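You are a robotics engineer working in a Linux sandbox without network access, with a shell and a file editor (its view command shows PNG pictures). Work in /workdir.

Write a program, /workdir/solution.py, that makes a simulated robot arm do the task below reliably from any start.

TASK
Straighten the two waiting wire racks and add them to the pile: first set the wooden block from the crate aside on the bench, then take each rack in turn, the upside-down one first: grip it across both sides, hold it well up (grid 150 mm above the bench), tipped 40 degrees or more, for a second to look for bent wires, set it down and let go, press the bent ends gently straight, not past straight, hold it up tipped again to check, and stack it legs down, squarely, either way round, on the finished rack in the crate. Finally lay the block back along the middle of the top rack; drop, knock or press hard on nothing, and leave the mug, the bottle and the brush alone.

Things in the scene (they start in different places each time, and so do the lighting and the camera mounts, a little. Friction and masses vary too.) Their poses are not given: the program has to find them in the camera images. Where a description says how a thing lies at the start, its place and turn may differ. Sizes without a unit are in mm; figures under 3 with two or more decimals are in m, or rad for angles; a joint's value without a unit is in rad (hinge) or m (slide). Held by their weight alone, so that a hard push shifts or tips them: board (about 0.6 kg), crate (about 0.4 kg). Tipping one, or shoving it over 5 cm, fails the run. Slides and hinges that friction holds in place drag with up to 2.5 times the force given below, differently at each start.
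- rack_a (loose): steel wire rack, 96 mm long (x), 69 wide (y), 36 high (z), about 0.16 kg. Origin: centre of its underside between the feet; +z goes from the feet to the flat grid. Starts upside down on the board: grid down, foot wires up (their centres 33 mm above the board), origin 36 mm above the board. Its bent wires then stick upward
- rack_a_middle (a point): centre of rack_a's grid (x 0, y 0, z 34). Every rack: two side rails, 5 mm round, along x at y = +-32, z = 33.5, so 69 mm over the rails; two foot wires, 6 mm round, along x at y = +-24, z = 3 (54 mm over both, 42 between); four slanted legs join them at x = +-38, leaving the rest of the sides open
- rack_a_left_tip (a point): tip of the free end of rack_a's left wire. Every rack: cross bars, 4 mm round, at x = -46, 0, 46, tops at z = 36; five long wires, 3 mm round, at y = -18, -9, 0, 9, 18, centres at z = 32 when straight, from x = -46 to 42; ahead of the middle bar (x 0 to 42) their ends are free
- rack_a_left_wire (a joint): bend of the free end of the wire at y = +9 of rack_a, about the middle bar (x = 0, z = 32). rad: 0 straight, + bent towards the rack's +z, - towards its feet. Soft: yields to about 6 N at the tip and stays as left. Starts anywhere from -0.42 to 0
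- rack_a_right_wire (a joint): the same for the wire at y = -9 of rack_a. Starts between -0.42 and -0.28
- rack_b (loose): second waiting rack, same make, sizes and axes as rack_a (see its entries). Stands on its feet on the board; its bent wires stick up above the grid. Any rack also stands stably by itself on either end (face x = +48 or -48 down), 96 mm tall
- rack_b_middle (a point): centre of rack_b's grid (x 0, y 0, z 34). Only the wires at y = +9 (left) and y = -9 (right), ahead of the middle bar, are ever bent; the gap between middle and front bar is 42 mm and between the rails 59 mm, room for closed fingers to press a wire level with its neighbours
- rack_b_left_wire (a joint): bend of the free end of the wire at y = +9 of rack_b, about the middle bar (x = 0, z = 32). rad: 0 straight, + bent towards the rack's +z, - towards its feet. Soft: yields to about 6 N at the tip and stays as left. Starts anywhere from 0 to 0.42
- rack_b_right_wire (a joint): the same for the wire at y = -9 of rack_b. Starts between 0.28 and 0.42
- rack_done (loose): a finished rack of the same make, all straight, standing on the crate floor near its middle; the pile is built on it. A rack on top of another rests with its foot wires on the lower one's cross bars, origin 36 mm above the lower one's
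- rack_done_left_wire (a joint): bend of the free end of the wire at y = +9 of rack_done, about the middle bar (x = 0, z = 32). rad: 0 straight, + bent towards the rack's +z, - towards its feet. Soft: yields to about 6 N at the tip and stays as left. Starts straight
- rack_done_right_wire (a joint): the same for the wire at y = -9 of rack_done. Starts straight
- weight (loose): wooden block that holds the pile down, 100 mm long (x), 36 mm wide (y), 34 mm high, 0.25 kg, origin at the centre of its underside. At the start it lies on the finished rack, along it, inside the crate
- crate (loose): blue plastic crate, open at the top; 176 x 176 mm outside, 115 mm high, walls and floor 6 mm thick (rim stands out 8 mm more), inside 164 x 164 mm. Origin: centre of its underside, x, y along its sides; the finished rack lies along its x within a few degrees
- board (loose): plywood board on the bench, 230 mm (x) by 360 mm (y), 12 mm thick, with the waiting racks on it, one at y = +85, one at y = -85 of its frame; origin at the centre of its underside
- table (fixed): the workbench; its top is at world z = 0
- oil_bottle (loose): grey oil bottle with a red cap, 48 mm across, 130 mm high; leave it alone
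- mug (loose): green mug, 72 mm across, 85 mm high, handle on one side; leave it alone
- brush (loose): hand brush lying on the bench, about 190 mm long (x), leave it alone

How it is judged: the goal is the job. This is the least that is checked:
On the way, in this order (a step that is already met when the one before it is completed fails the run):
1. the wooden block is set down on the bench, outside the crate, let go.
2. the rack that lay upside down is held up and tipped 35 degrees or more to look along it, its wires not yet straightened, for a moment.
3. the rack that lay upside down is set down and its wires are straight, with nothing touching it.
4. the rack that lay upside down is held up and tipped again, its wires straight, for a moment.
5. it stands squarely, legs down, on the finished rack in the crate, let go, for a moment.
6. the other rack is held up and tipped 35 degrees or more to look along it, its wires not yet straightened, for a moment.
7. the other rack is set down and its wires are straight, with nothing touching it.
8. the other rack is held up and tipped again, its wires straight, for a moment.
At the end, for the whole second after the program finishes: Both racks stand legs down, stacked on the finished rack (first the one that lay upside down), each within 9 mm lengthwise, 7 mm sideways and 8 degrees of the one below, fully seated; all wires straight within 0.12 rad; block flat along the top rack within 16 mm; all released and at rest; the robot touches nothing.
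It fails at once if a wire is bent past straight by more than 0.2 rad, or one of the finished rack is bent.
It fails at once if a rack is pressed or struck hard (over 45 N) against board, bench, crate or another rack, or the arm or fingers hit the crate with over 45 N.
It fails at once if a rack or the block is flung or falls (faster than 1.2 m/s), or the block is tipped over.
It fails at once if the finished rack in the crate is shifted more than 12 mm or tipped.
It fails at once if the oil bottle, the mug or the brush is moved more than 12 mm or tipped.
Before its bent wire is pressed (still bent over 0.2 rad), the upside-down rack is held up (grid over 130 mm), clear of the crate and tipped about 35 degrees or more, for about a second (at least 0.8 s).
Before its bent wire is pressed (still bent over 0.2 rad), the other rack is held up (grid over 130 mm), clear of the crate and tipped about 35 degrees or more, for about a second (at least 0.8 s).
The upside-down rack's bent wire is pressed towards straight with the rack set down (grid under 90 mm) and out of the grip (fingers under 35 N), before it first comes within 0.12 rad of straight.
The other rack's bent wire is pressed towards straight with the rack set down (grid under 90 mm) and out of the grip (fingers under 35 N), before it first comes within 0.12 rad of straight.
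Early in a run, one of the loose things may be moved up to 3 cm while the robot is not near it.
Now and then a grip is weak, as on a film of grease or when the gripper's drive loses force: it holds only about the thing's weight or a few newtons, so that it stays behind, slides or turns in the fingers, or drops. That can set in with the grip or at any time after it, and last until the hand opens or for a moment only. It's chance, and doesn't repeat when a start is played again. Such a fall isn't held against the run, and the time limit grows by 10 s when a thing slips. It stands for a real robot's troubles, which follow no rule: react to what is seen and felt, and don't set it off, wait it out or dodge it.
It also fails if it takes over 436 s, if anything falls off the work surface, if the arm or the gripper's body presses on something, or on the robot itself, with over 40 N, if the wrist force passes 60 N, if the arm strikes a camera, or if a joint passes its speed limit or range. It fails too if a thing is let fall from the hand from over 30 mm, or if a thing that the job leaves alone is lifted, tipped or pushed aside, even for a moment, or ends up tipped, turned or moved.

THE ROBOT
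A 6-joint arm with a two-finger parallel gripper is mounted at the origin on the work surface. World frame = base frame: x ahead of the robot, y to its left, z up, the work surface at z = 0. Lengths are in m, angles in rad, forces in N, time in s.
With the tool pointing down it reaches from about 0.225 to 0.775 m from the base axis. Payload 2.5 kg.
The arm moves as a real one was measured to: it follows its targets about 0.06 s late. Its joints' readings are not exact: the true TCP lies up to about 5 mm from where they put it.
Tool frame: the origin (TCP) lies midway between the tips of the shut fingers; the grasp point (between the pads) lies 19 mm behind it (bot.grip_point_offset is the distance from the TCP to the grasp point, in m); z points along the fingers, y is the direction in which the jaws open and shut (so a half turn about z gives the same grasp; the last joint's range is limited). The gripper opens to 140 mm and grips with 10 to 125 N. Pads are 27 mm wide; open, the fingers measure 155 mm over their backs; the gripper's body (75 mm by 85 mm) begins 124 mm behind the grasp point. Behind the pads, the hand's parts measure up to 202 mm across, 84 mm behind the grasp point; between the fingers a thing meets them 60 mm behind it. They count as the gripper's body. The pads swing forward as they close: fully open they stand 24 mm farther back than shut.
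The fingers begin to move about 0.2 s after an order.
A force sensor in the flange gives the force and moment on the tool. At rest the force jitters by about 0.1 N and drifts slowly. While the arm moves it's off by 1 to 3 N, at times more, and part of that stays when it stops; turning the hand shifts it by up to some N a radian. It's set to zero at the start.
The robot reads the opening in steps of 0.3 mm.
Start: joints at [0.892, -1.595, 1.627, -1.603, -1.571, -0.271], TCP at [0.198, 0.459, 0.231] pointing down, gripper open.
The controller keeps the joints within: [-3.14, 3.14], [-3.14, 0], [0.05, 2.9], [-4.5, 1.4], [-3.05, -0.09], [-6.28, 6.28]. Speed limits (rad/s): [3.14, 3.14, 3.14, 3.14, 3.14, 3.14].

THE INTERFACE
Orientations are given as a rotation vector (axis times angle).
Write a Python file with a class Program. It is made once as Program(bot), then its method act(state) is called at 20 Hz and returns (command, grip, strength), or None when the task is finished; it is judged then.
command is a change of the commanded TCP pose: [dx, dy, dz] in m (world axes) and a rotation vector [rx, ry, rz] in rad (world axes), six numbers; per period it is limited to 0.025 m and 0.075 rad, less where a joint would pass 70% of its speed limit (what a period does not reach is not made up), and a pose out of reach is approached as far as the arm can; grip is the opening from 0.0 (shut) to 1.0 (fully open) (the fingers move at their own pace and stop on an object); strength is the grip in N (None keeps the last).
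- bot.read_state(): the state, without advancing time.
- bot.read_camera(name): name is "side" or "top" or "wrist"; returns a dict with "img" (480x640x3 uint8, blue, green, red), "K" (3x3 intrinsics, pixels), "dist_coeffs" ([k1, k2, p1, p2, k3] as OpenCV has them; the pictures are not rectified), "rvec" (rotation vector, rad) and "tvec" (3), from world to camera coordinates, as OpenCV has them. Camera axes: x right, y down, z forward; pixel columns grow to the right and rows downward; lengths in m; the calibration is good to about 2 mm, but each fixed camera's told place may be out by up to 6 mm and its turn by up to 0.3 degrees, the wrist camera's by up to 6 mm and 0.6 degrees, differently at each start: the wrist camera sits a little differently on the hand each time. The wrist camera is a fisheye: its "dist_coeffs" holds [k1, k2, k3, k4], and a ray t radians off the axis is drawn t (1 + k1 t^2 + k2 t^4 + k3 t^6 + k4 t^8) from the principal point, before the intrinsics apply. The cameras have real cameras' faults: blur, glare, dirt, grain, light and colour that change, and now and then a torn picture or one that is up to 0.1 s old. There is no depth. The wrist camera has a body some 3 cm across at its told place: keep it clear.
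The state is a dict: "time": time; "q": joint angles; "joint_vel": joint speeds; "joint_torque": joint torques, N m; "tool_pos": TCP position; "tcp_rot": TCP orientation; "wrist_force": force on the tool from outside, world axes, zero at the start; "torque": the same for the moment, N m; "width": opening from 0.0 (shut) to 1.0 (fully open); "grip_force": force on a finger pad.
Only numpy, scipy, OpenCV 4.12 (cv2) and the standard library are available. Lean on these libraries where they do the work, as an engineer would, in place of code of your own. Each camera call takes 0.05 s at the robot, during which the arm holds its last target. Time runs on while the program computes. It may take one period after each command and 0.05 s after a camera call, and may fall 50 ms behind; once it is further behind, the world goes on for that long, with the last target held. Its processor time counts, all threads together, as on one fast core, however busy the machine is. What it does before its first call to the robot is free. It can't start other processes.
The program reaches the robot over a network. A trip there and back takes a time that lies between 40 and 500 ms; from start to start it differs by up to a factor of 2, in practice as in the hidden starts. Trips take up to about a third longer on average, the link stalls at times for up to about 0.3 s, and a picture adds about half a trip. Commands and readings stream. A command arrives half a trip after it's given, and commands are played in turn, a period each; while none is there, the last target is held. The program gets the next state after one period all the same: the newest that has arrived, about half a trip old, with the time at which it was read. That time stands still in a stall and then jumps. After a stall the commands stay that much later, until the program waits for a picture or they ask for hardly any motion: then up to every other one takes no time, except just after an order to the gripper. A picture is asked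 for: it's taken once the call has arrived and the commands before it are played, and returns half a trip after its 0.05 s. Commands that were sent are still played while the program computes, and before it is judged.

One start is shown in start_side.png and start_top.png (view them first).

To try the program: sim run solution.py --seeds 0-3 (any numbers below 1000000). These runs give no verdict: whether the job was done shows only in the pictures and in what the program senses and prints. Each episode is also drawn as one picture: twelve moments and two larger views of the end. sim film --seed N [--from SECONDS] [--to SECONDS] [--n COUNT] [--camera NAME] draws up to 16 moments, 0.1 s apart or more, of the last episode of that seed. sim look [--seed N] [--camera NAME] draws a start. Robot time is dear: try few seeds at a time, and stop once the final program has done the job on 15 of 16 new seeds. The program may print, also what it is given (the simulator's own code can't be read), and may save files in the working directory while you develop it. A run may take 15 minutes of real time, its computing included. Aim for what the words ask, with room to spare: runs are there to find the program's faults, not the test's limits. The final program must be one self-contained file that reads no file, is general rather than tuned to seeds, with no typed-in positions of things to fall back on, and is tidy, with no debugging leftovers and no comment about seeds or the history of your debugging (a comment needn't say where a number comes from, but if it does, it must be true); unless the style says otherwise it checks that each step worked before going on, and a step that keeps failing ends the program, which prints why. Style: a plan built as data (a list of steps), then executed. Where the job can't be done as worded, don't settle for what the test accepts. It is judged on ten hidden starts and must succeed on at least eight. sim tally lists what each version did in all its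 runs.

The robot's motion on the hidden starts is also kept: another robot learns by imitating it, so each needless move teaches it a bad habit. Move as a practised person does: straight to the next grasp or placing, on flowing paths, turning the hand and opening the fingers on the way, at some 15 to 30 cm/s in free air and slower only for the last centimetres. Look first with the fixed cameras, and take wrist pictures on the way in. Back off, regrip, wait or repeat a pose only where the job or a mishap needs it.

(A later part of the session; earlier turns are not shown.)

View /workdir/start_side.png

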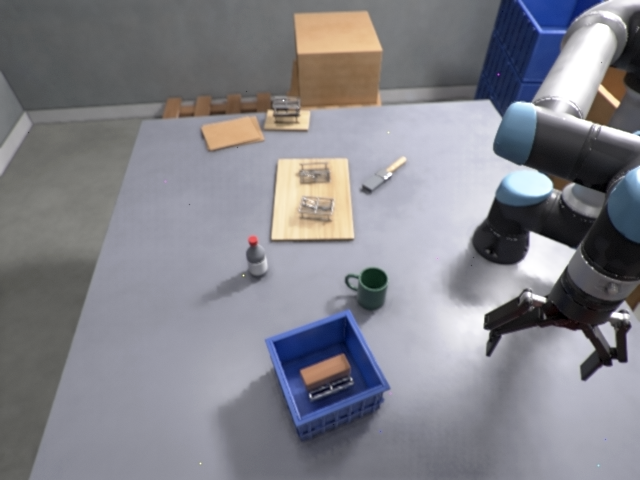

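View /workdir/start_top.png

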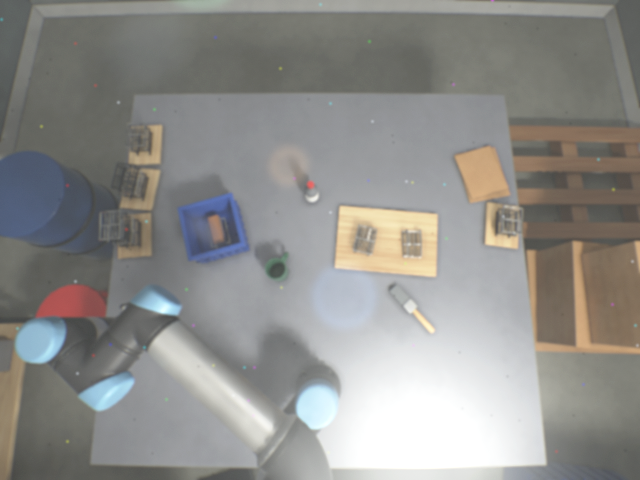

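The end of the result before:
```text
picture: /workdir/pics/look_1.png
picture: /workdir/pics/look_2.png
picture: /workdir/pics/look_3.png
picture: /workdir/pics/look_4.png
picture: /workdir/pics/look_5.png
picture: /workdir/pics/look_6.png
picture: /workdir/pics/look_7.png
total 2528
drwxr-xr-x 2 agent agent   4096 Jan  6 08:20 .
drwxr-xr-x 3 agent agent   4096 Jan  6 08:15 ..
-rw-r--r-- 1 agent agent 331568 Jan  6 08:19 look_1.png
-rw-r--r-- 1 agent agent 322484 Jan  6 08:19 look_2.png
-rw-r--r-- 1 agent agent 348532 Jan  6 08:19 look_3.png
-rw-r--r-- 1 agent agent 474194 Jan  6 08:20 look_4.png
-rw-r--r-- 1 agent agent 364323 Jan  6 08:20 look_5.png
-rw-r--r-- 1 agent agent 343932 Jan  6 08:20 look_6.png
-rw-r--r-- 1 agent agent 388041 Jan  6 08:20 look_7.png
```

```bash
cd /workdir; python3 -c "
import cv2,numpy as np
I=[cv2.imread(f'pics/look_{i}.png') for i in range(1,8)]
print([i.shape for i in I])
cv2.imwrite('m.png',np.vstack([np.hstack(I[0:3]),np.hstack(I[3:6])]))"
```

View /workdir/m.png

View /workdir/pics/look_7.png

```text
[(480, 640, 3), (480, 640, 3), (480, 640, 3), (480, 640, 3), (480, 640, 3), (480, 640, 3), (480, 640, 3)]
```

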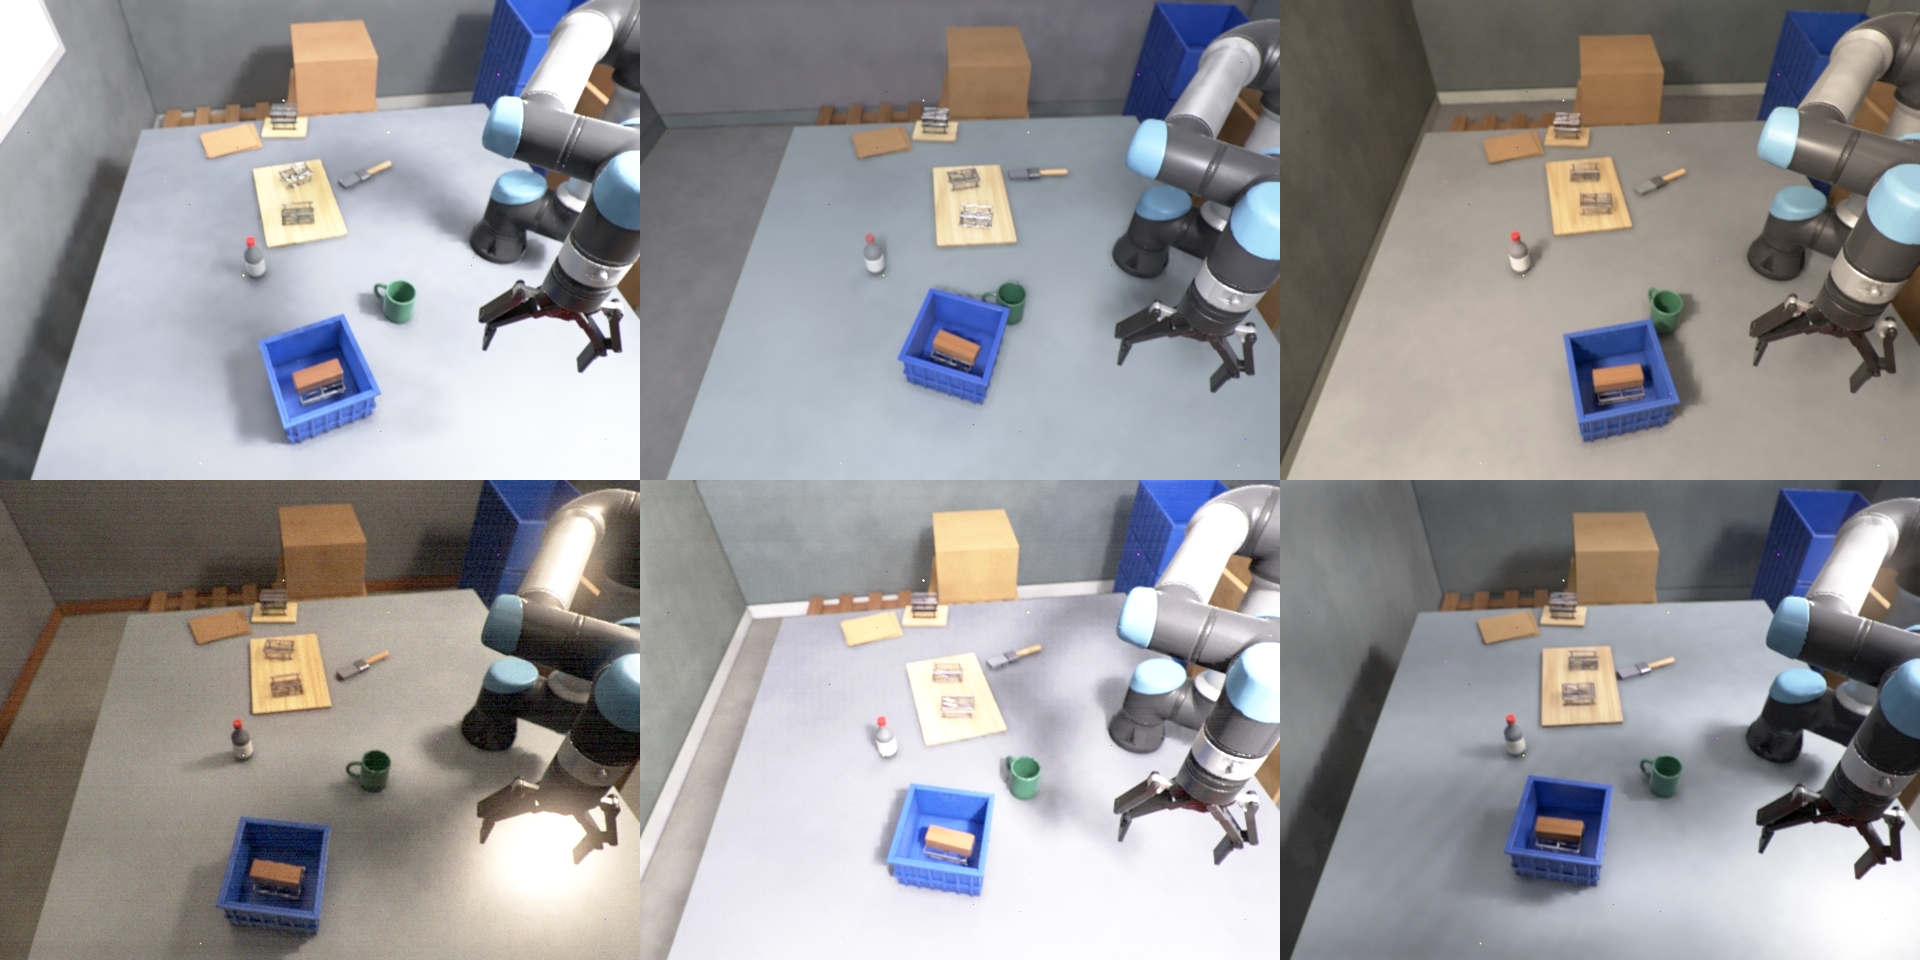

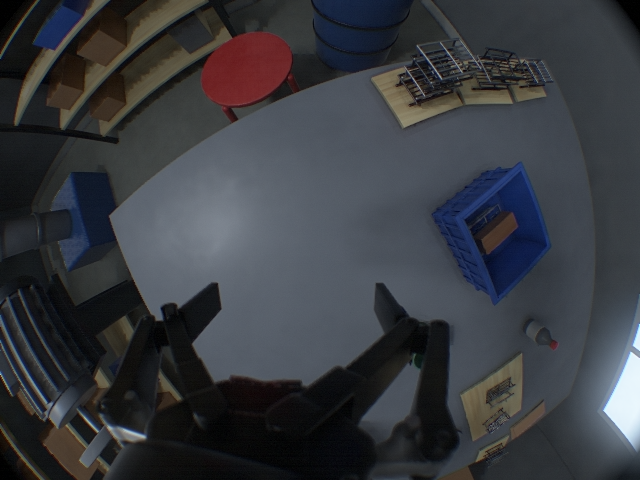

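```bash
cd /workdir; mkdir -p dev data; cat > dev/snap.py <<'E'
import pickle, os, numpy as np, time
class Program:
    def __init__(s, bot):
        s.bot=bot
    def act(s, st):
        d={'state':st,'gpo':s.bot.grip_point_offset}
        t=[st['time']]
        for n in ('top','side','wrist'):
            d[n]=s.bot.read_camera(n); t.append(s.bot.read_state()['time'])
        print(t, os.getcwd())
        pickle.dump(d,open('/workdir/data/snap_%d.pkl'%(time.time()*1000),'wb'))
        return None
E
time sim run dev/snap.py --seeds 0-11; ls data pics
```

```text
seed 0: ran (2.7 s)
  peaks (forces smoothed over 0.04 s; joint_speed as a share of its limit): {'wrist_N': 0.03, 'joint_speed': 0.0}
  printed:
    [0.0, 0.3417, 0.8083, 1.2583] /workdir
seed 1: ran (2.64 s)
  peaks (forces smoothed over 0.04 s; joint_speed as a share of its limit): {'wrist_N': 0.03, 'joint_speed': 0.0}
  printed:
    [0.0, 0.325, 0.75, 1.2167] /workdir
seed 2: ran (2.24 s)
  peaks (forces smoothed over 0.04 s; joint_speed as a share of its limit): {'wrist_N': 0.03, 'joint_speed': 0.0}
  printed:
    [0.0, 0.2333, 0.5417, 0.8583] /workdir
seed 3: ran (2.52 s)
  peaks (forces smoothed over 0.04 s; joint_speed as a share of its limit): {'wrist_N': 0.03, 'joint_speed': 0.0}
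  printed:
    [0.0, 0.275, 0.6833, 1.0917] /workdir
seed 4: ran (2.58 s)
  peaks (forces smoothed over 0.04 s; joint_speed as a share of its limit): {'wrist_N': 0.03, 'joint_speed': 0.0}
  printed:
    [0.0, 0.3, 0.75, 1.1583] /workdir
seed 5: ran (2.61 s)
  peaks (forces smoothed over 0.04 s; joint_speed as a share of its limit): {'wrist_N': 0.03, 'joint_speed': 0.0}
  printed:
    [0.0, 0.3167, 0.7333, 1.1833] /workdir
seed 6: ran (2.99 s)
  peaks (forces smoothed over 0.04 s; joint_speed as a share of its limit): {'wrist_N': 0.03, 'joint_speed': 0.0}
  printed:
    [0.0, 0.35, 0.85, 1.5417] /workdir
seed 7: ran (2.27 s)
  peaks (forces smoothed over 0.04 s; joint_speed as a share of its limit): {'wrist_N': 0.03, 'joint_speed': 0.0}
  printed:
    [0.0, 0.225, 0.55, 0.875] /workdir
seed 8: ran (2.26 s)
  peaks (forces smoothed over 0.04 s; joint_speed as a share of its limit): {'wrist_N': 0.03, 'joint_speed': 0.0}
  printed:
    [0.0, 0.2417, 0.5583, 0.875] /workdir
seed 9: ran (2.26 s)
  peaks (forces smoothed over 0.04 s; joint_speed as a share of its limit): {'wrist_N': 0.03, 'joint_speed': 0.0}
  printed:
    [0.0, 0.2333, 0.5417, 0.8667] /workdir
seed 10: ran (2.88 s)
  peaks (forces smoothed over 0.04 s; joint_speed as a share of its limit): {'wrist_N': 0.03, 'joint_speed': 0.0}
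  printed:
    [0.0, 0.3667, 0.8833, 1.4167] /workdir
seed 11: ran (2.28 s)
  peaks (forces smoothed over 0.04 s; joint_speed as a share of its limit): {'wrist_N': 0.03, 'joint_speed': 0.0}
  printed:
    [0.0, 0.2333, 0.5417, 0.8833] /workdir
12 run
data:
snap_1799223725850.pkl
snap_1799223726490.pkl
snap_1799223726512.pkl
snap_1799223727521.pkl
snap_1799223733500.pkl
snap_1799223734344.pkl
snap_1799223735063.pkl
snap_1799223736762.pkl
snap_1799223742649.pkl
snap_1799223743551.pkl
snap_1799223745608.pkl
snap_1799223745744.pkl

pics:
look_1.png
look_2.png
look_3.png
look_4.png
look_5.png
look_6.png
look_7.png

real	0m27.724s
user	0m0.036s
sys	0m0.012s
```

```bash
cd /workdir; cat > dev/v1.py <<'E'
import pickle,glob,numpy as np,cv2
from scipy.spatial.transform import Rotation as Rot
np.set_printoptions(precision=4,suppress=True)
F=sorted(glob.glob('data/snap_*.pkl'));T=[]
for i,f in enumerate(F):
    d=pickle.load(open(f,'rb'));st=d['state']
    if i==0: print(st,d['gpo'])
    for n in ('top','side','wrist'):
        c=d[n];R=cv2.Rodrigues(np.array(c['rvec']))[0];p=-R.T@c['tvec']
        if i<3:
            print(n,np.array(c['K']).ravel(),c['dist_coeffs'],p)
            if n=='wrist':
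                Rt=Rot.from_rotvec(st['tcp_rot']).as_matrix();print(Rt.T@(p-st['tool_pos']),'\n',Rt.T@R.T)
    c=d['top']
    xs,ys=np.meshgrid(np.arange(.9,.1,-.002),np.arange(.65,-.6,-.002),indexing='ij')
    P=np.stack([xs,ys,0*xs+.012],-1).reshape(-1,3)
    uv=cv2.projectPoints(P,np.array(c['rvec']),np.array(c['tvec']),np.array(c['K']),np.array(c['dist_coeffs']))[0].reshape(*xs.shape,2).astype('f4')
    T.append(cv2.remap(c['img'],uv,None,cv2.INTER_CUBIC))
cv2.imwrite('m.png',np.vstack([np.hstack(T[i:i+3]) for i in range(0,12,3)]))
E
python3 dev/v1.py
```

View /workdir/m.png

```text
{'time': 0.0, 'q': array([ 0.8917, -1.5945,  1.6272, -1.6035, -1.5708, -0.2713]), 'joint_vel': array([-0.0017,  0.0021,  0.0006,  0.0017, -0.0009, -0.0018]), 'joint_torque': array([ -0.0008, -22.7768, -23.7026,  -2.6278,   0.0326,  -0.0068]), 'tool_pos': array([0.1983, 0.459 , 0.2312]), 'tcp_rot': array([-2.6252, -1.7256, -0.    ]), 'wrist_force': array([0., 0., 0.]), 'torque': array([-0.0073,  0.0011,  0.0055]), 'grip_force': 0.0, 'width': 1.0001} 0.0188
top [334.       0.     323.2143   0.     334.     246.9286   0.       0.
   1.    ] [-0.0299  0.      0.      0.      0.    ] [ 0.238  -0.0179  1.2009]
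side [435.7    0.   324.36   0.   435.16 240.75   0.     0.     1.  ] [-0.0547  0.0589 -0.0007  0.0007 -0.0194] [0.5408 0.7769 0.8846]
wrist [247.696   0.    322.44    0.    247.84  260.308   0.      0.      1.   ] [-0.0238  0.0027 -0.0012 -0.0003] [0.248  0.5229 0.4553]
[ 0.0783  0.0203 -0.2241] 
 [[ 0.     -0.9721 -0.2345]
 [ 1.     -0.      0.0002]
 [-0.0002 -0.2345  0.9721]]
top [334.       0.     323.2143   0.     334.     246.9286   0.       0.
   1.    ] [-0.0299  0.      0.      0.      0.    ] [ 0.2249 -0.0011  1.2   ]
side [435.7    0.   324.36   0.   435.16 240.75   0.     0.     1.  ] [-0.0547  0.0589 -0.0007  0.0007 -0.0194] [0.5571 0.7713 0.9201]
wrist [247.696   0.    322.44    0.    247.84  260.308   0.      0.      1.   ] [-0.0238  0.0027 -0.0012 -0.0003] [0.248  0.5229 0.4553]
[ 0.0783  0.0203 -0.2241] 
 [[ 0.     -0.9721 -0.2345]
 [ 1.     -0.      0.0002]
 [-0.0002 -0.2345  0.9721]]
top [334.       0.     323.2143   0.     334.     246.9286   0.       0.
   1.    ] [-0.0299  0.      0.      0.      0.    ] [ 0.2135 -0.018   1.1947]
side [435.7    0.   324.36   0.   435.16 240.75   0.     0.     1.  ] [-0.0547  0.0589 -0.0007  0.0007 -0.0194] [0.5608 0.7674 0.8983]
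wrist [247.696   0.    322.44    0.    247.84  260.308   0.      0.      1.   ] [-0.0238  0.0027 -0.0012 -0.0003] [0.248  0.5229 0.4553]
[ 0.0783  0.0203 -0.2241] 
 [[ 0.     -0.9721 -0.2345]
 [ 1.     -0.      0.0002]
 [-0.0002 -0.2345  0.9721]]
```

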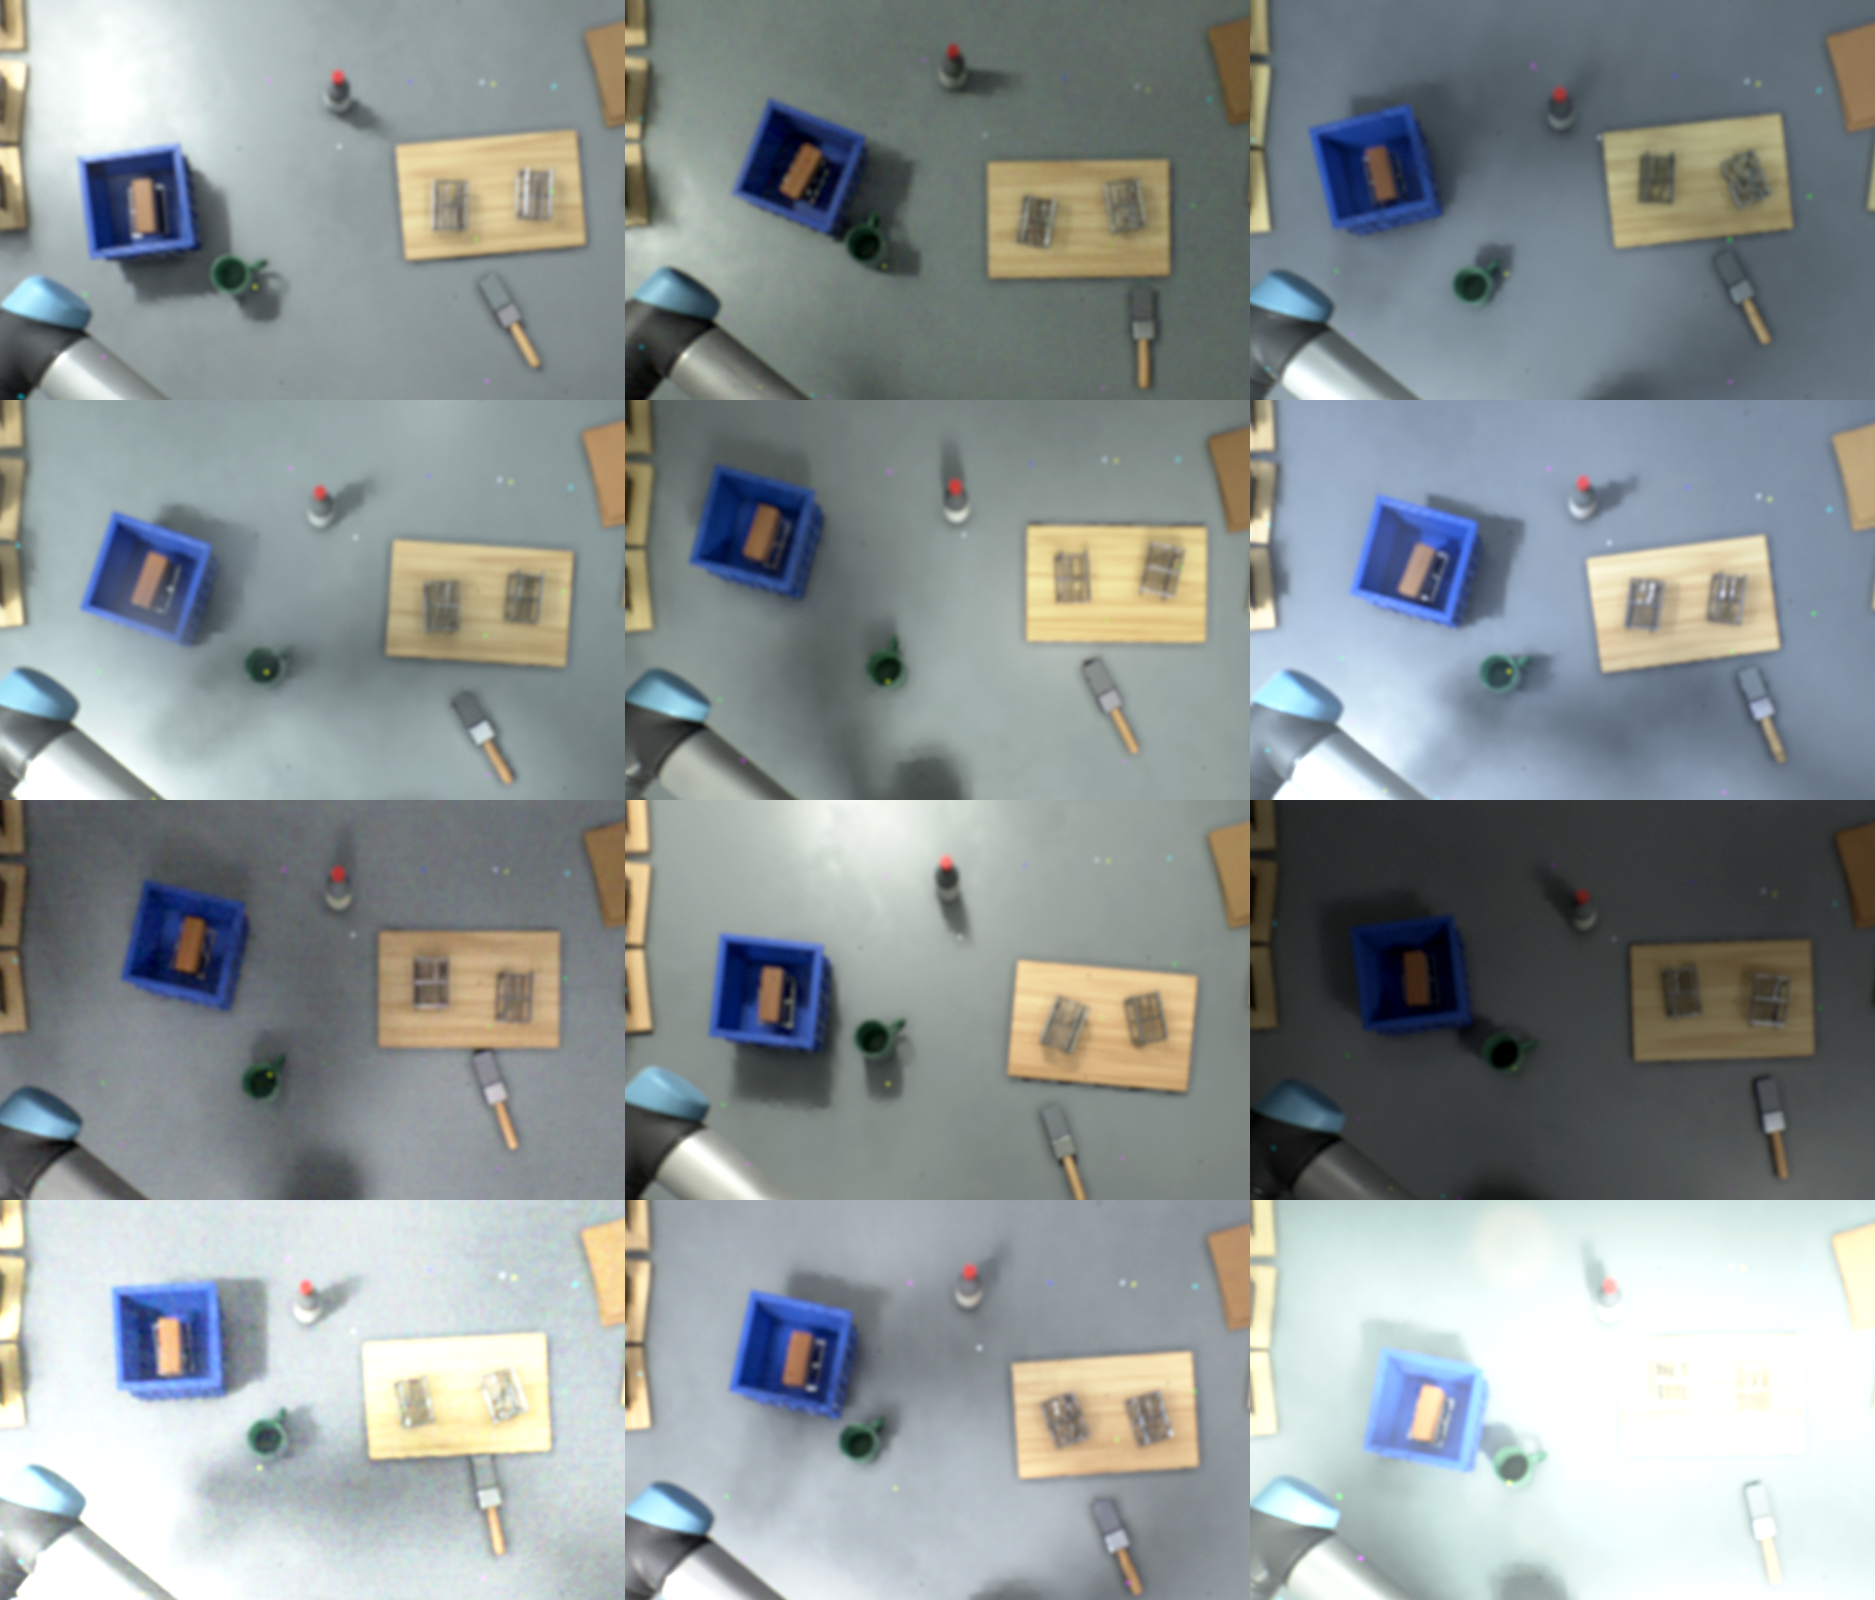

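```bash
cd /workdir; sed -e "s/c=d\['top'\]/c=d['side']/" dev/v1.py > dev/v2.py; cat >> dev/v2.py <<'E'
W=[pickle.load(open(f,'rb'))['wrist']['img'] for f in F]
cv2.imwrite('m2.png',np.vstack([np.hstack(W[i:i+3]) for i in range(0,12,3)]))
E
python3 dev/v2.py >/dev/null
```

View /workdir/m.png

View /workdir/m2.png

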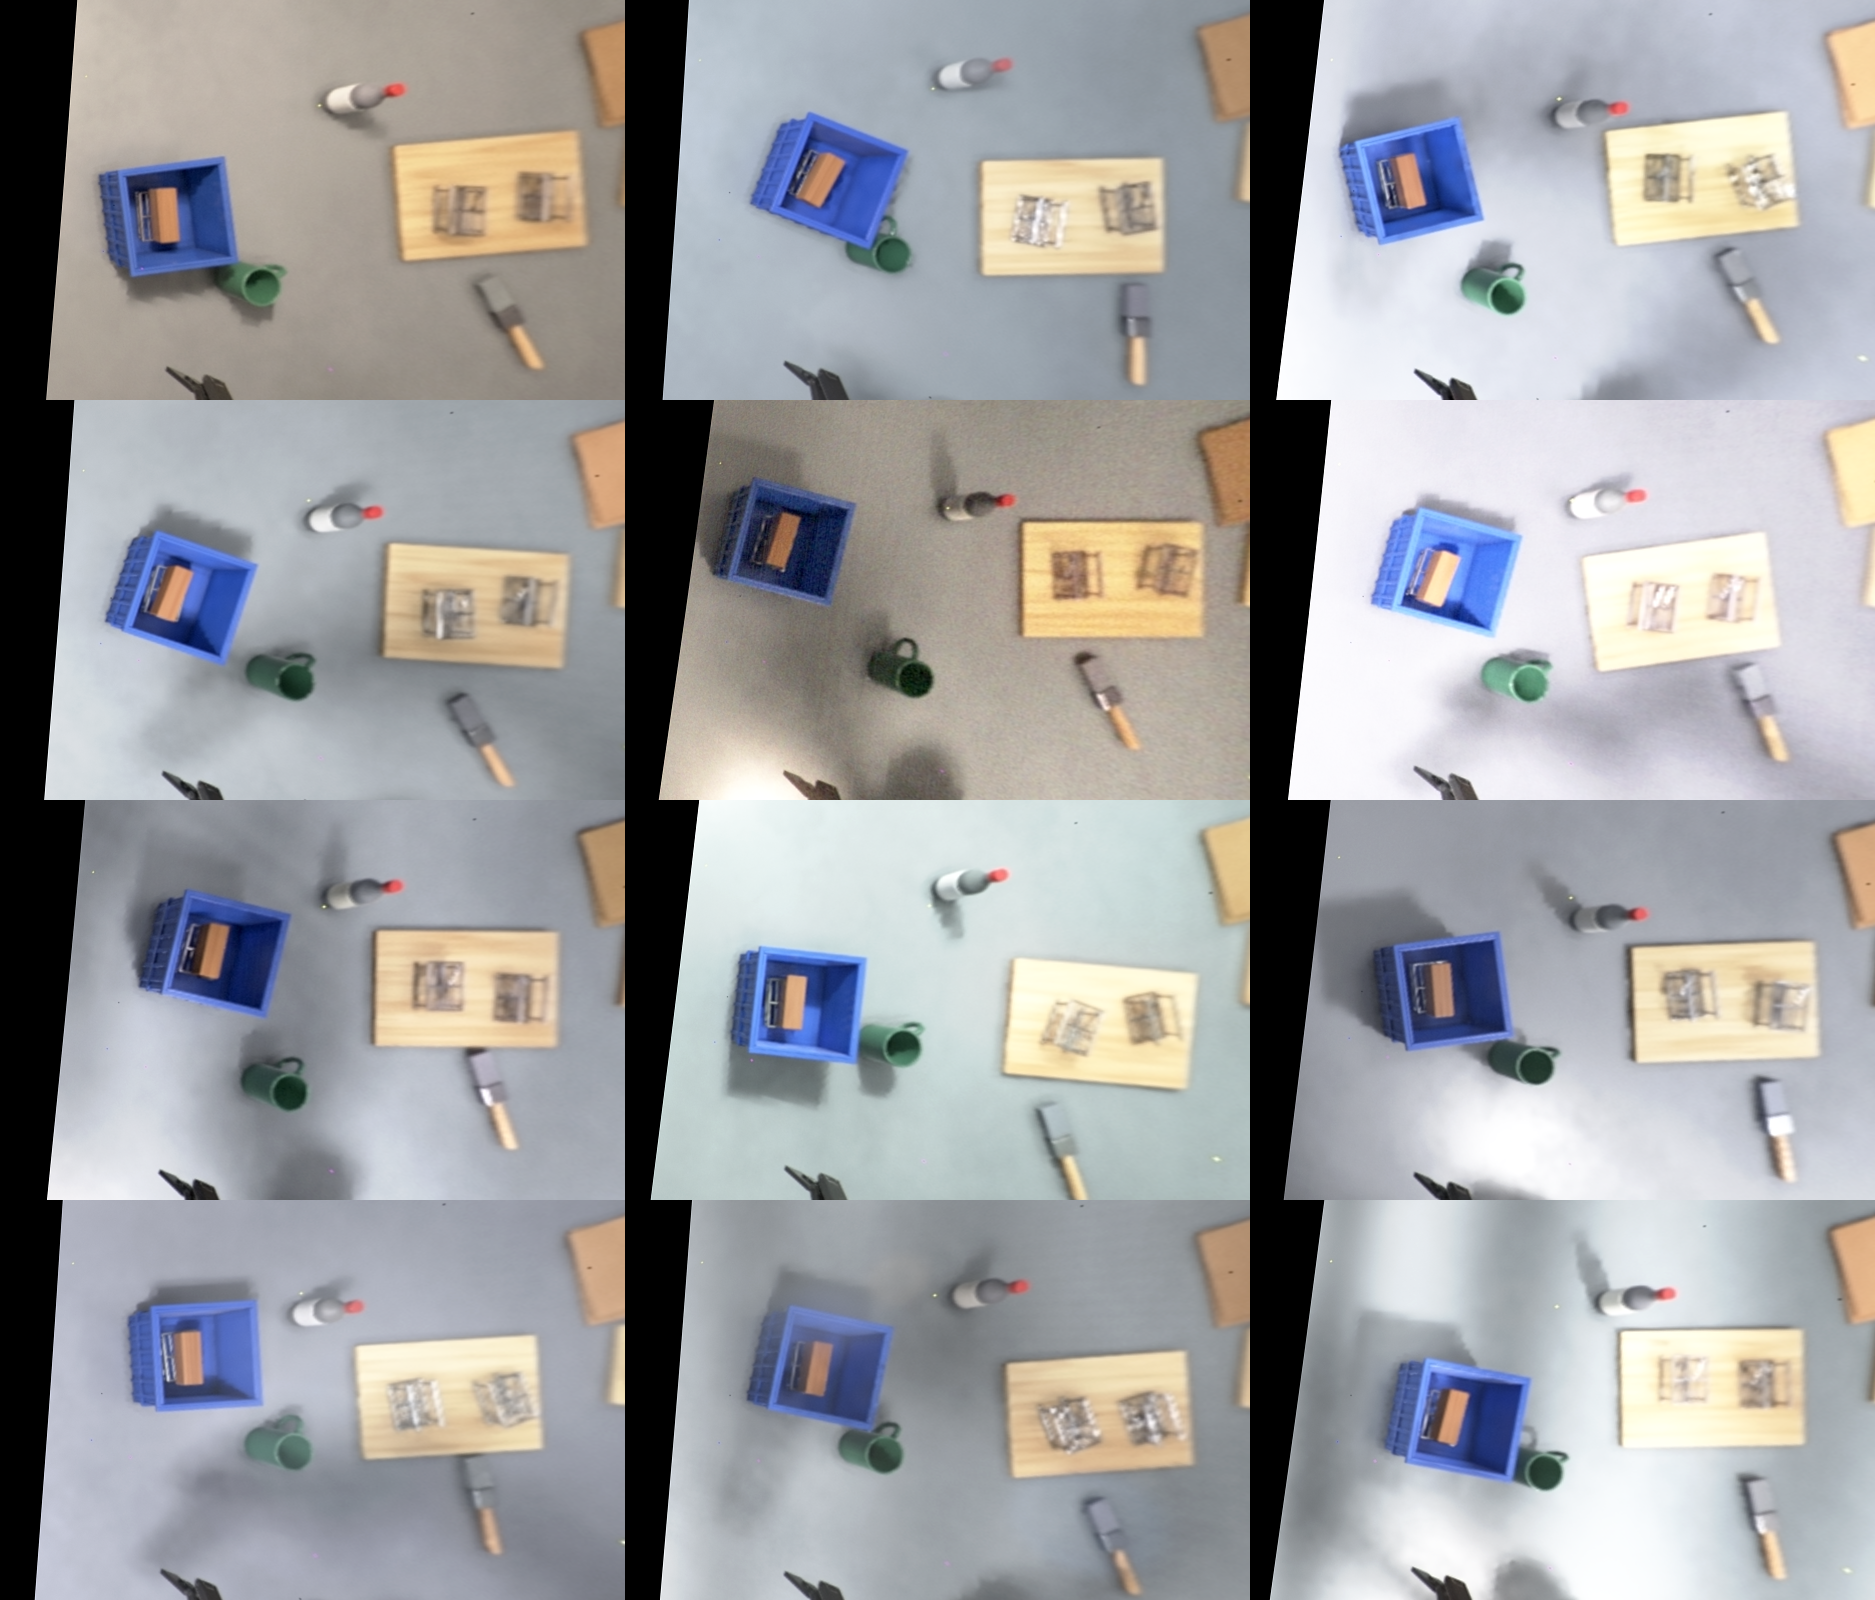

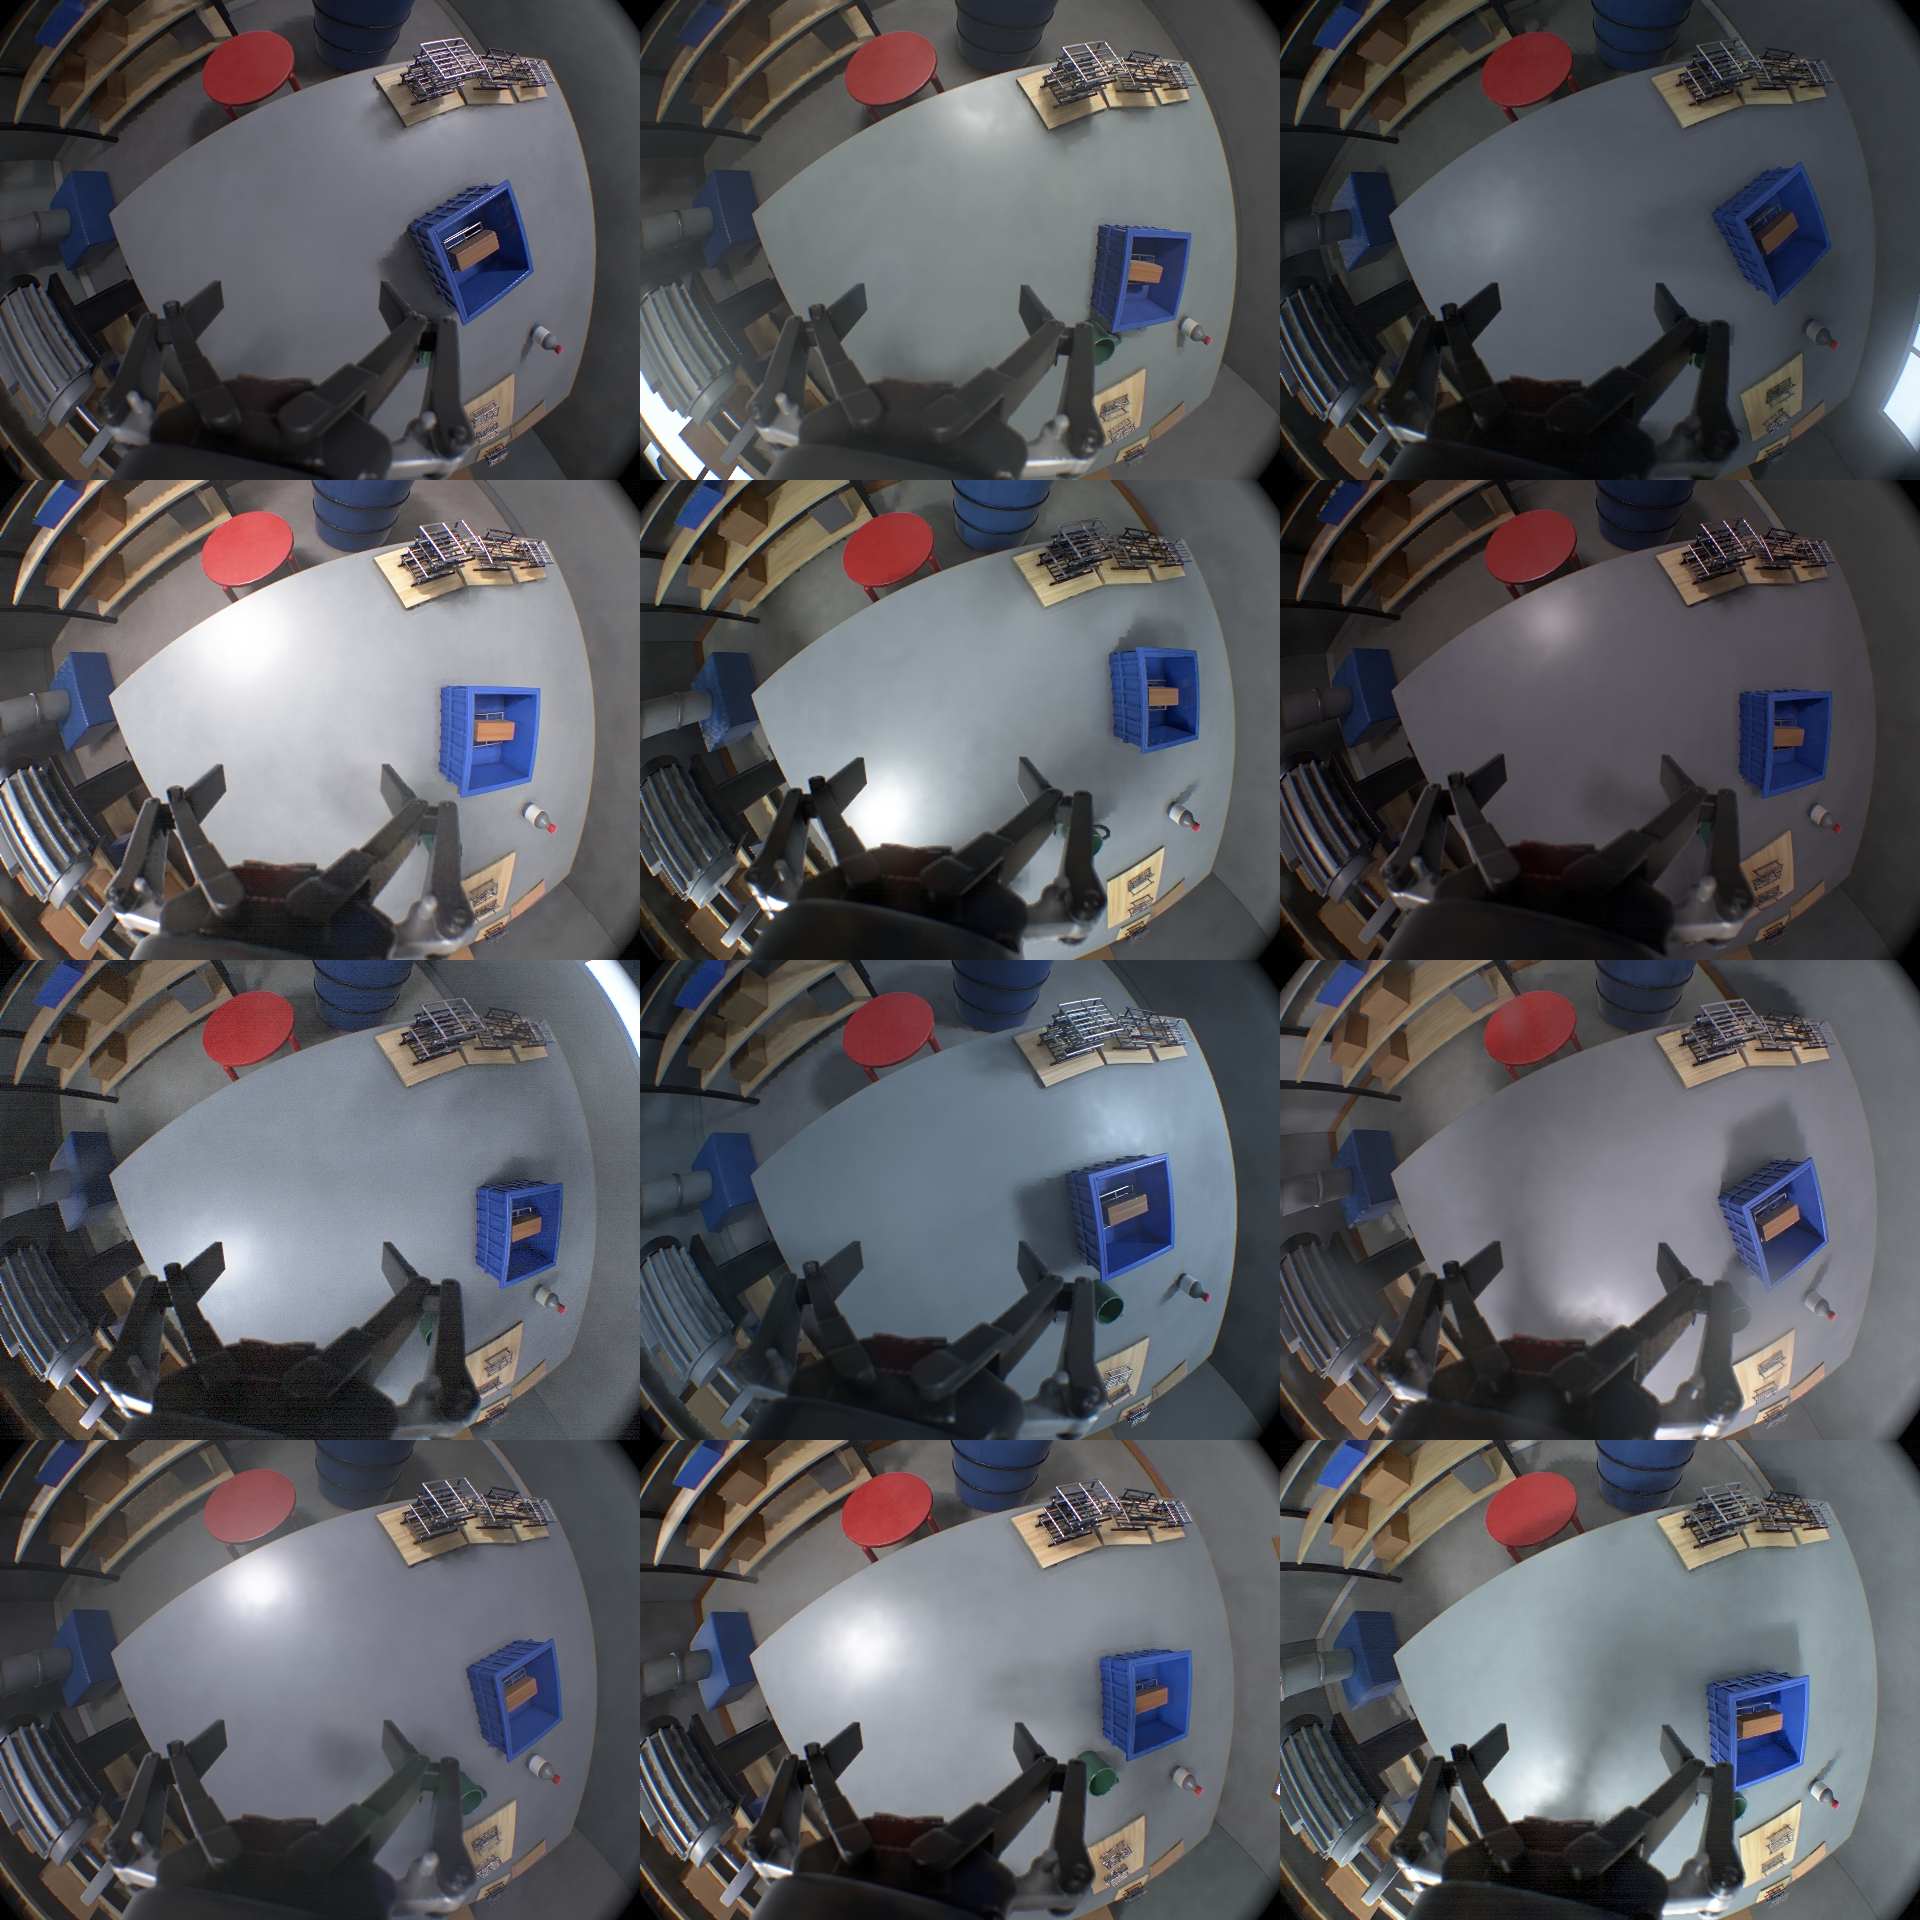

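```bash
cd /workdir; cat > dev/base.py <<'E'
import cv2, numpy as np
from scipy import ndimage, optimize
from scipy.spatial.transform import Rotation, Slerp
cv2.setNumThreads(1)
DT=0.05
def pose(p=(0,0,0), R=None):
    T=np.eye(4); T[:3,3]=p
    if R is not None: T[:3,:3]=R
    return T
def turn(axis,a): return pose(R=Rotation.from_euler(axis,a).as_matrix())
def apply(T,P): return P@T[:3,:3].T+T[:3,3]
inv=np.linalg.inv
def down(p,yaw,pitch=0): return pose(p)@turn('z',yaw)@turn('y',pitch)@turn('x',np.pi)
class Picture:
    def __init__(s,name,d):
        s.name=name; s.img=d['img']; s.K=np.array(d['K']); s.dist=np.array(d['dist_coeffs'],float)
        s.T=pose(d['tvec'],Rotation.from_rotvec(d['rvec']).as_matrix())
    def project(s,P):
        C=apply(s.T,P); x,y,z=C[...,0],C[...,1],C[...,2]; k=s.dist
        if s.name=='wrist':
            r=np.hypot(x,y)+1e-9; t=np.arctan2(r,z); t2=t*t
            g=t*(1+t2*(k[0]+t2*(k[1]+t2*(k[2]+t2*k[3]))))/r; u,v=x*g,y*g
        else:
            x,y=x/z,y/z; r2=x*x+y*y; g=1+r2*(k[0]+r2*(k[1]+r2*k[4]))
            u=x*g+2*k[2]*x*y+k[3]*(r2+2*x*x); v=y*g+k[2]*(r2+2*y*y)+2*k[3]*x*y
        return np.stack([s.K[0,0]*u+s.K[0,2],s.K[1,1]*v+s.K[1,2]],-1)
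    def sample(s,P,img=None):
        return cv2.remap(s.img if img is None else img,s.project(P).astype('f4'),None,cv2.INTER_LINEAR)
CELL=0.004
GX,GY=np.meshgrid(np.arange(0.1,0.9,CELL),np.arange(-0.62,0.62,CELL),indexing='ij')
def plane(z): return np.stack([GX,GY,np.full_like(GX,z)],-1)
def tint(pic,z):
    m=pic.sample(plane(z)).astype('f4')+8
    m=np.log(m/np.median(m.reshape(-1,3),0))
    return m[...,0],m[...,1],m[...,2]
def rect_search(mask,size,yaws,rim=0.02):
    best=(-9,)
    n=int(np.hypot(*size)/2/CELL+rim/CELL)+2
    a,b=np.meshgrid(*[np.arange(-n,n+1)*CELL]*2,indexing='ij')
    for yaw in yaws:
        c,s=np.cos(yaw),np.sin(yaw)
        d=np.maximum(abs(a*c+b*s)-size[0]/2,abs(b*c-a*s)-size[1]/2)
        k=np.where(d<0,1.,np.where(d<rim,-1.,0)); k/=(d<0).sum()
        r=cv2.filter2D(mask,-1,k.astype('f4'),borderType=cv2.BORDER_CONSTANT)
        i=np.unravel_index(r.argmax(),r.shape)
        best=max(best,(r[i],GX[i],GY[i],yaw))
    return best
def survey(pics):
    wood=[];blue=[]
    for p in pics:
        b,g,r=tint(p,0.012); wood.append(np.clip((r-b-0.08)/0.1,0,1))
        b,g,r=tint(p,0.115); blue.append(np.clip((b-r-0.2)/0.15,0,1))
    board=rect_search(np.mean(wood,0),(0.23,0.36),np.radians(np.arange(-90,90,3)))
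    crate=rect_search(np.min(blue,0),(0.192,0.192),np.radians(np.arange(-45,45,3)))
    return board,crate
class Arm:
    def __init__(s,bot):
        s.bot=bot; s.state=bot.read_state(); s.T=s.measured(); s.grip=1.0; s.strength=40; s.log=[]
    def measured(s): return pose(s.state['tool_pos'],Rotation.from_rotvec(s.state['tcp_rot']).as_matrix())
    def step(s,T):
        c=np.r_[T[:3,3]-s.T[:3,3],Rotation.from_matrix(T[:3,:3]@s.T[:3,:3].T).as_rotvec()]
        s.T=T
        s.state=yield c,s.grip,s.strength
        s.log.append((s.T,s.grip,s.state))
    def wait(s,t):
        for _ in range(round(t/DT)): yield from s.step(s.T)
    def move(s,*legs,stop=None):
        Ts=[s.T]+[l[0] for l in legs]; t=[0]
        for A,(B,v) in zip(Ts,legs):
            ang=Rotation.from_matrix(B[:3,:3]@A[:3,:3].T).magnitude()
            t.append(t[-1]+max(np.linalg.norm(B[:3,3]-A[:3,3])/v,ang/1.1,1e-3))
        tt=np.clip(np.arange(-8,t[-1]/DT+5)*DT,0,t[-1])
        P=np.stack([np.interp(tt,t,[T[i,3] for T in Ts]) for i in range(3)],1)
        R=Slerp(t,Rotation.from_matrix([T[:3,:3] for T in Ts]))(tt).as_matrix()
        w=np.hanning(11)[1:-1]; w/=w.sum()
        P=ndimage.convolve1d(P,w,axis=0,mode='nearest'); R=Rotation.from_matrix(ndimage.convolve1d(R,w,axis=0,mode='nearest')).as_matrix()
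        for p,r in zip(P[5:],R[5:]):
            yield from s.step(pose(p,r))
            if stop and stop(): return True
E
cat > dev/t1.py <<'E'
import sys;sys.path.insert(0,'dev')
from base import *
import pickle,glob,time
for f in sorted(glob.glob('data/snap_*.pkl')):
    d=pickle.load(open(f,'rb'));t=time.time()
    print(np.round(survey([Picture(n,d[n]) for n in('top','side')]),3).tolist(),time.time()-t)
E
python3 dev/t1.py
cat > dev/e1_tail.py <<'E'
import pickle,time
class Program:
    def __init__(s,bot): s.bot=bot; s.g=None; s.pics=[]
    def act(s,st):
        try:
            if s.g is None: s.g=s.run(); return next(s.g)
            return s.g.send(st)
        except StopIteration:
            pickle.dump((s.pics,s.arm.log),open('/workdir/data/e1_%d.pkl'%(time.time()*1000),'wb')); return None
    def snap(s,tag,n='wrist'):
        d=s.bot.read_camera(n); s.pics.append((tag,n,d,s.bot.read_state(),s.arm.T)); return Picture(n,d)
    def run(s):
        a=s.arm=Arm(s.bot)
        board,crate=survey([s.snap('top','top'),s.snap('side','side')]); s.snap('start')
        print(board,crate)
        a.grip=0.5
        yield from a.move((down((crate[1],crate[2],0.15),crate[3]),0.25)); yield from a.wait(.15); s.snap('crate')
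        B=pose((board[1],board[2],0))@turn('z',board[3])
        a.grip=0.7
        yield from a.move((down((crate[1],crate[2],0.2),crate[3]),0.25),(B@down((0,0.19,0.2),0),0.25),(B@down((0,0.085,0.09),0),0.25)); yield from a.wait(.15); s.snap('r1')
        yield from a.move((B@down((0,-0.085,0.09),0),0.25)); yield from a.wait(.15); s.snap('r2')
        a.grip=0;a.strength=15
        yield from a.move((B@down((0,0,0.06),np.pi/2),0.25)); yield from a.wait(.15); s.snap('mid')
        yield from a.move((B@down((0,0,0.021),np.pi/2),0.1)); yield from a.wait(.6); s.snap('low')
        f0=a.state['wrist_force'][2]
        yield from a.move((B@down((0,0,0.0),np.pi/2),0.002),stop=lambda:a.state['wrist_force'][2]-f0>8)
        yield from a.wait(1.0); s.snap('touch')
        yield from a.move((pose((0,0,0.003))@a.T,0.003),(pose((0,0,0.03))@a.T,0.1))
E
cat dev/base.py dev/e1_tail.py > dev/e1.py; time sim run dev/e1.py --seeds 0-3
```

```text
[[0.892, 0.508, -0.328, 0.105], [0.634, 0.472, 0.348, 0.157]] 0.31958627700805664
[[0.896, 0.464, -0.252, 0.052], [0.651, 0.54, 0.28, -0.367]] 0.3011767864227295
[[0.926, 0.544, -0.244, 0.105], [0.703, 0.54, 0.368, 0.262]] 0.3045835494995117
[[0.91, 0.492, -0.304, -0.052], [0.582, 0.516, 0.328, -0.314]] 0.3044571876525879
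[[0.903, 0.536, -0.328, 0.0], [0.663, 0.612, 0.364, -0.262]] 0.3282475471496582
[[0.672, 0.492, -0.216, 0.105], [0.637, 0.556, 0.296, -0.262]] 0.40725088119506836
[[0.912, 0.524, -0.284, -0.052], [0.644, 0.588, 0.26, -0.209]] 0.41460180282592773
[[0.908, 0.452, -0.3, -0.105], [0.664, 0.496, 0.336, -0.105]] 0.31249499320983887
[[0.898, 0.5, -0.292, 0.052], [0.689, 0.524, 0.304, 0.105]] 0.30599403381347656
[[0.743, 0.504, -0.252, 0.052], [0.595, 0.588, 0.296, 0.052]] 0.30870819091796875
[[0.887, 0.472, -0.304, 0.052], [0.625, 0.564, 0.292, -0.209]] 0.31310153007507324
[[0.39, 0.528, -0.296, 0.0], [0.557, 0.468, 0.272, -0.157]] 0.3040032386779785
seed 0: ran (23.21 s, 0.3 s of it while the program computed)
  peaks (forces smoothed over 0.04 s; joint_speed as a share of its limit): {'wrist_N': 20.55, 'joint_speed': 0.33}
  printed:
    (np.float32(0.9102859), np.float64(0.4920000000000003), np.float64(-0.3039999999999997), np.float64(-0.05235987755982989)) (np.float32(0.5818884), np.float64(0.5160000000000003), np.float64(0.32800000000000085), np.float64(-0.3141592653589793))
seed 1: ran (22.95 s, 0.29 s of it while the program computed)
  peaks (forces smoothed over 0.04 s; joint_speed as a share of its limit): {'wrist_N': 18.84, 'joint_speed': 0.33}
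  printed:
    (np.float32(0.9257994), np.float64(0.5440000000000004), np.float64(-0.24399999999999966), np.float64(0.10471975511965978)) (np.float32(0.7033514), np.float64(0.5400000000000004), np.float64(0.3680000000000009), np.float64(0.2617993877991494))
seed 2: ran (21.63 s, 0.31 s of it while the program computed)
  peaks (forces smoothed over 0.04 s; joint_speed as a share of its limit): {'wrist_N': 19.17, 'joint_speed': 0.33}
  printed:
    (np.float32(0.8956237), np.float64(0.4640000000000003), np.float64(-0.25199999999999967), np.float64(0.05235987755982989)) (np.float32(0.65134835), np.float64(0.5400000000000004), np.float64(0.2800000000000008), np.float64(-0.3665191429188092))
seed 3: ran (22.47 s, 0.29 s of it while the program computed)
  peaks (forces smoothed over 0.04 s; joint_speed as a share of its limit): {'wrist_N': 16.62, 'joint_speed': 0.33}
  printed:
    (np.float32(0.8924354), np.float64(0.5080000000000003), np.float64(-0.32799999999999974), np.float64(0.10471975511965978)) (np.float32(0.63413537), np.float64(0.4720000000000003), np.float64(0.34800000000000086), np.float64(0.15707963267948966))
seed 0 drawn, picture: /workdir/pics/film_16_0.png
seed 1 drawn, picture: /workdir/pics/film_16_1.png
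seed 2 drawn, picture: /workdir/pics/film_16_2.png
seed 3 drawn, picture: /workdir/pics/film_16_3.png
4 run

real	0m30.430s
user	0m0.026s
sys	0m0.004s
```

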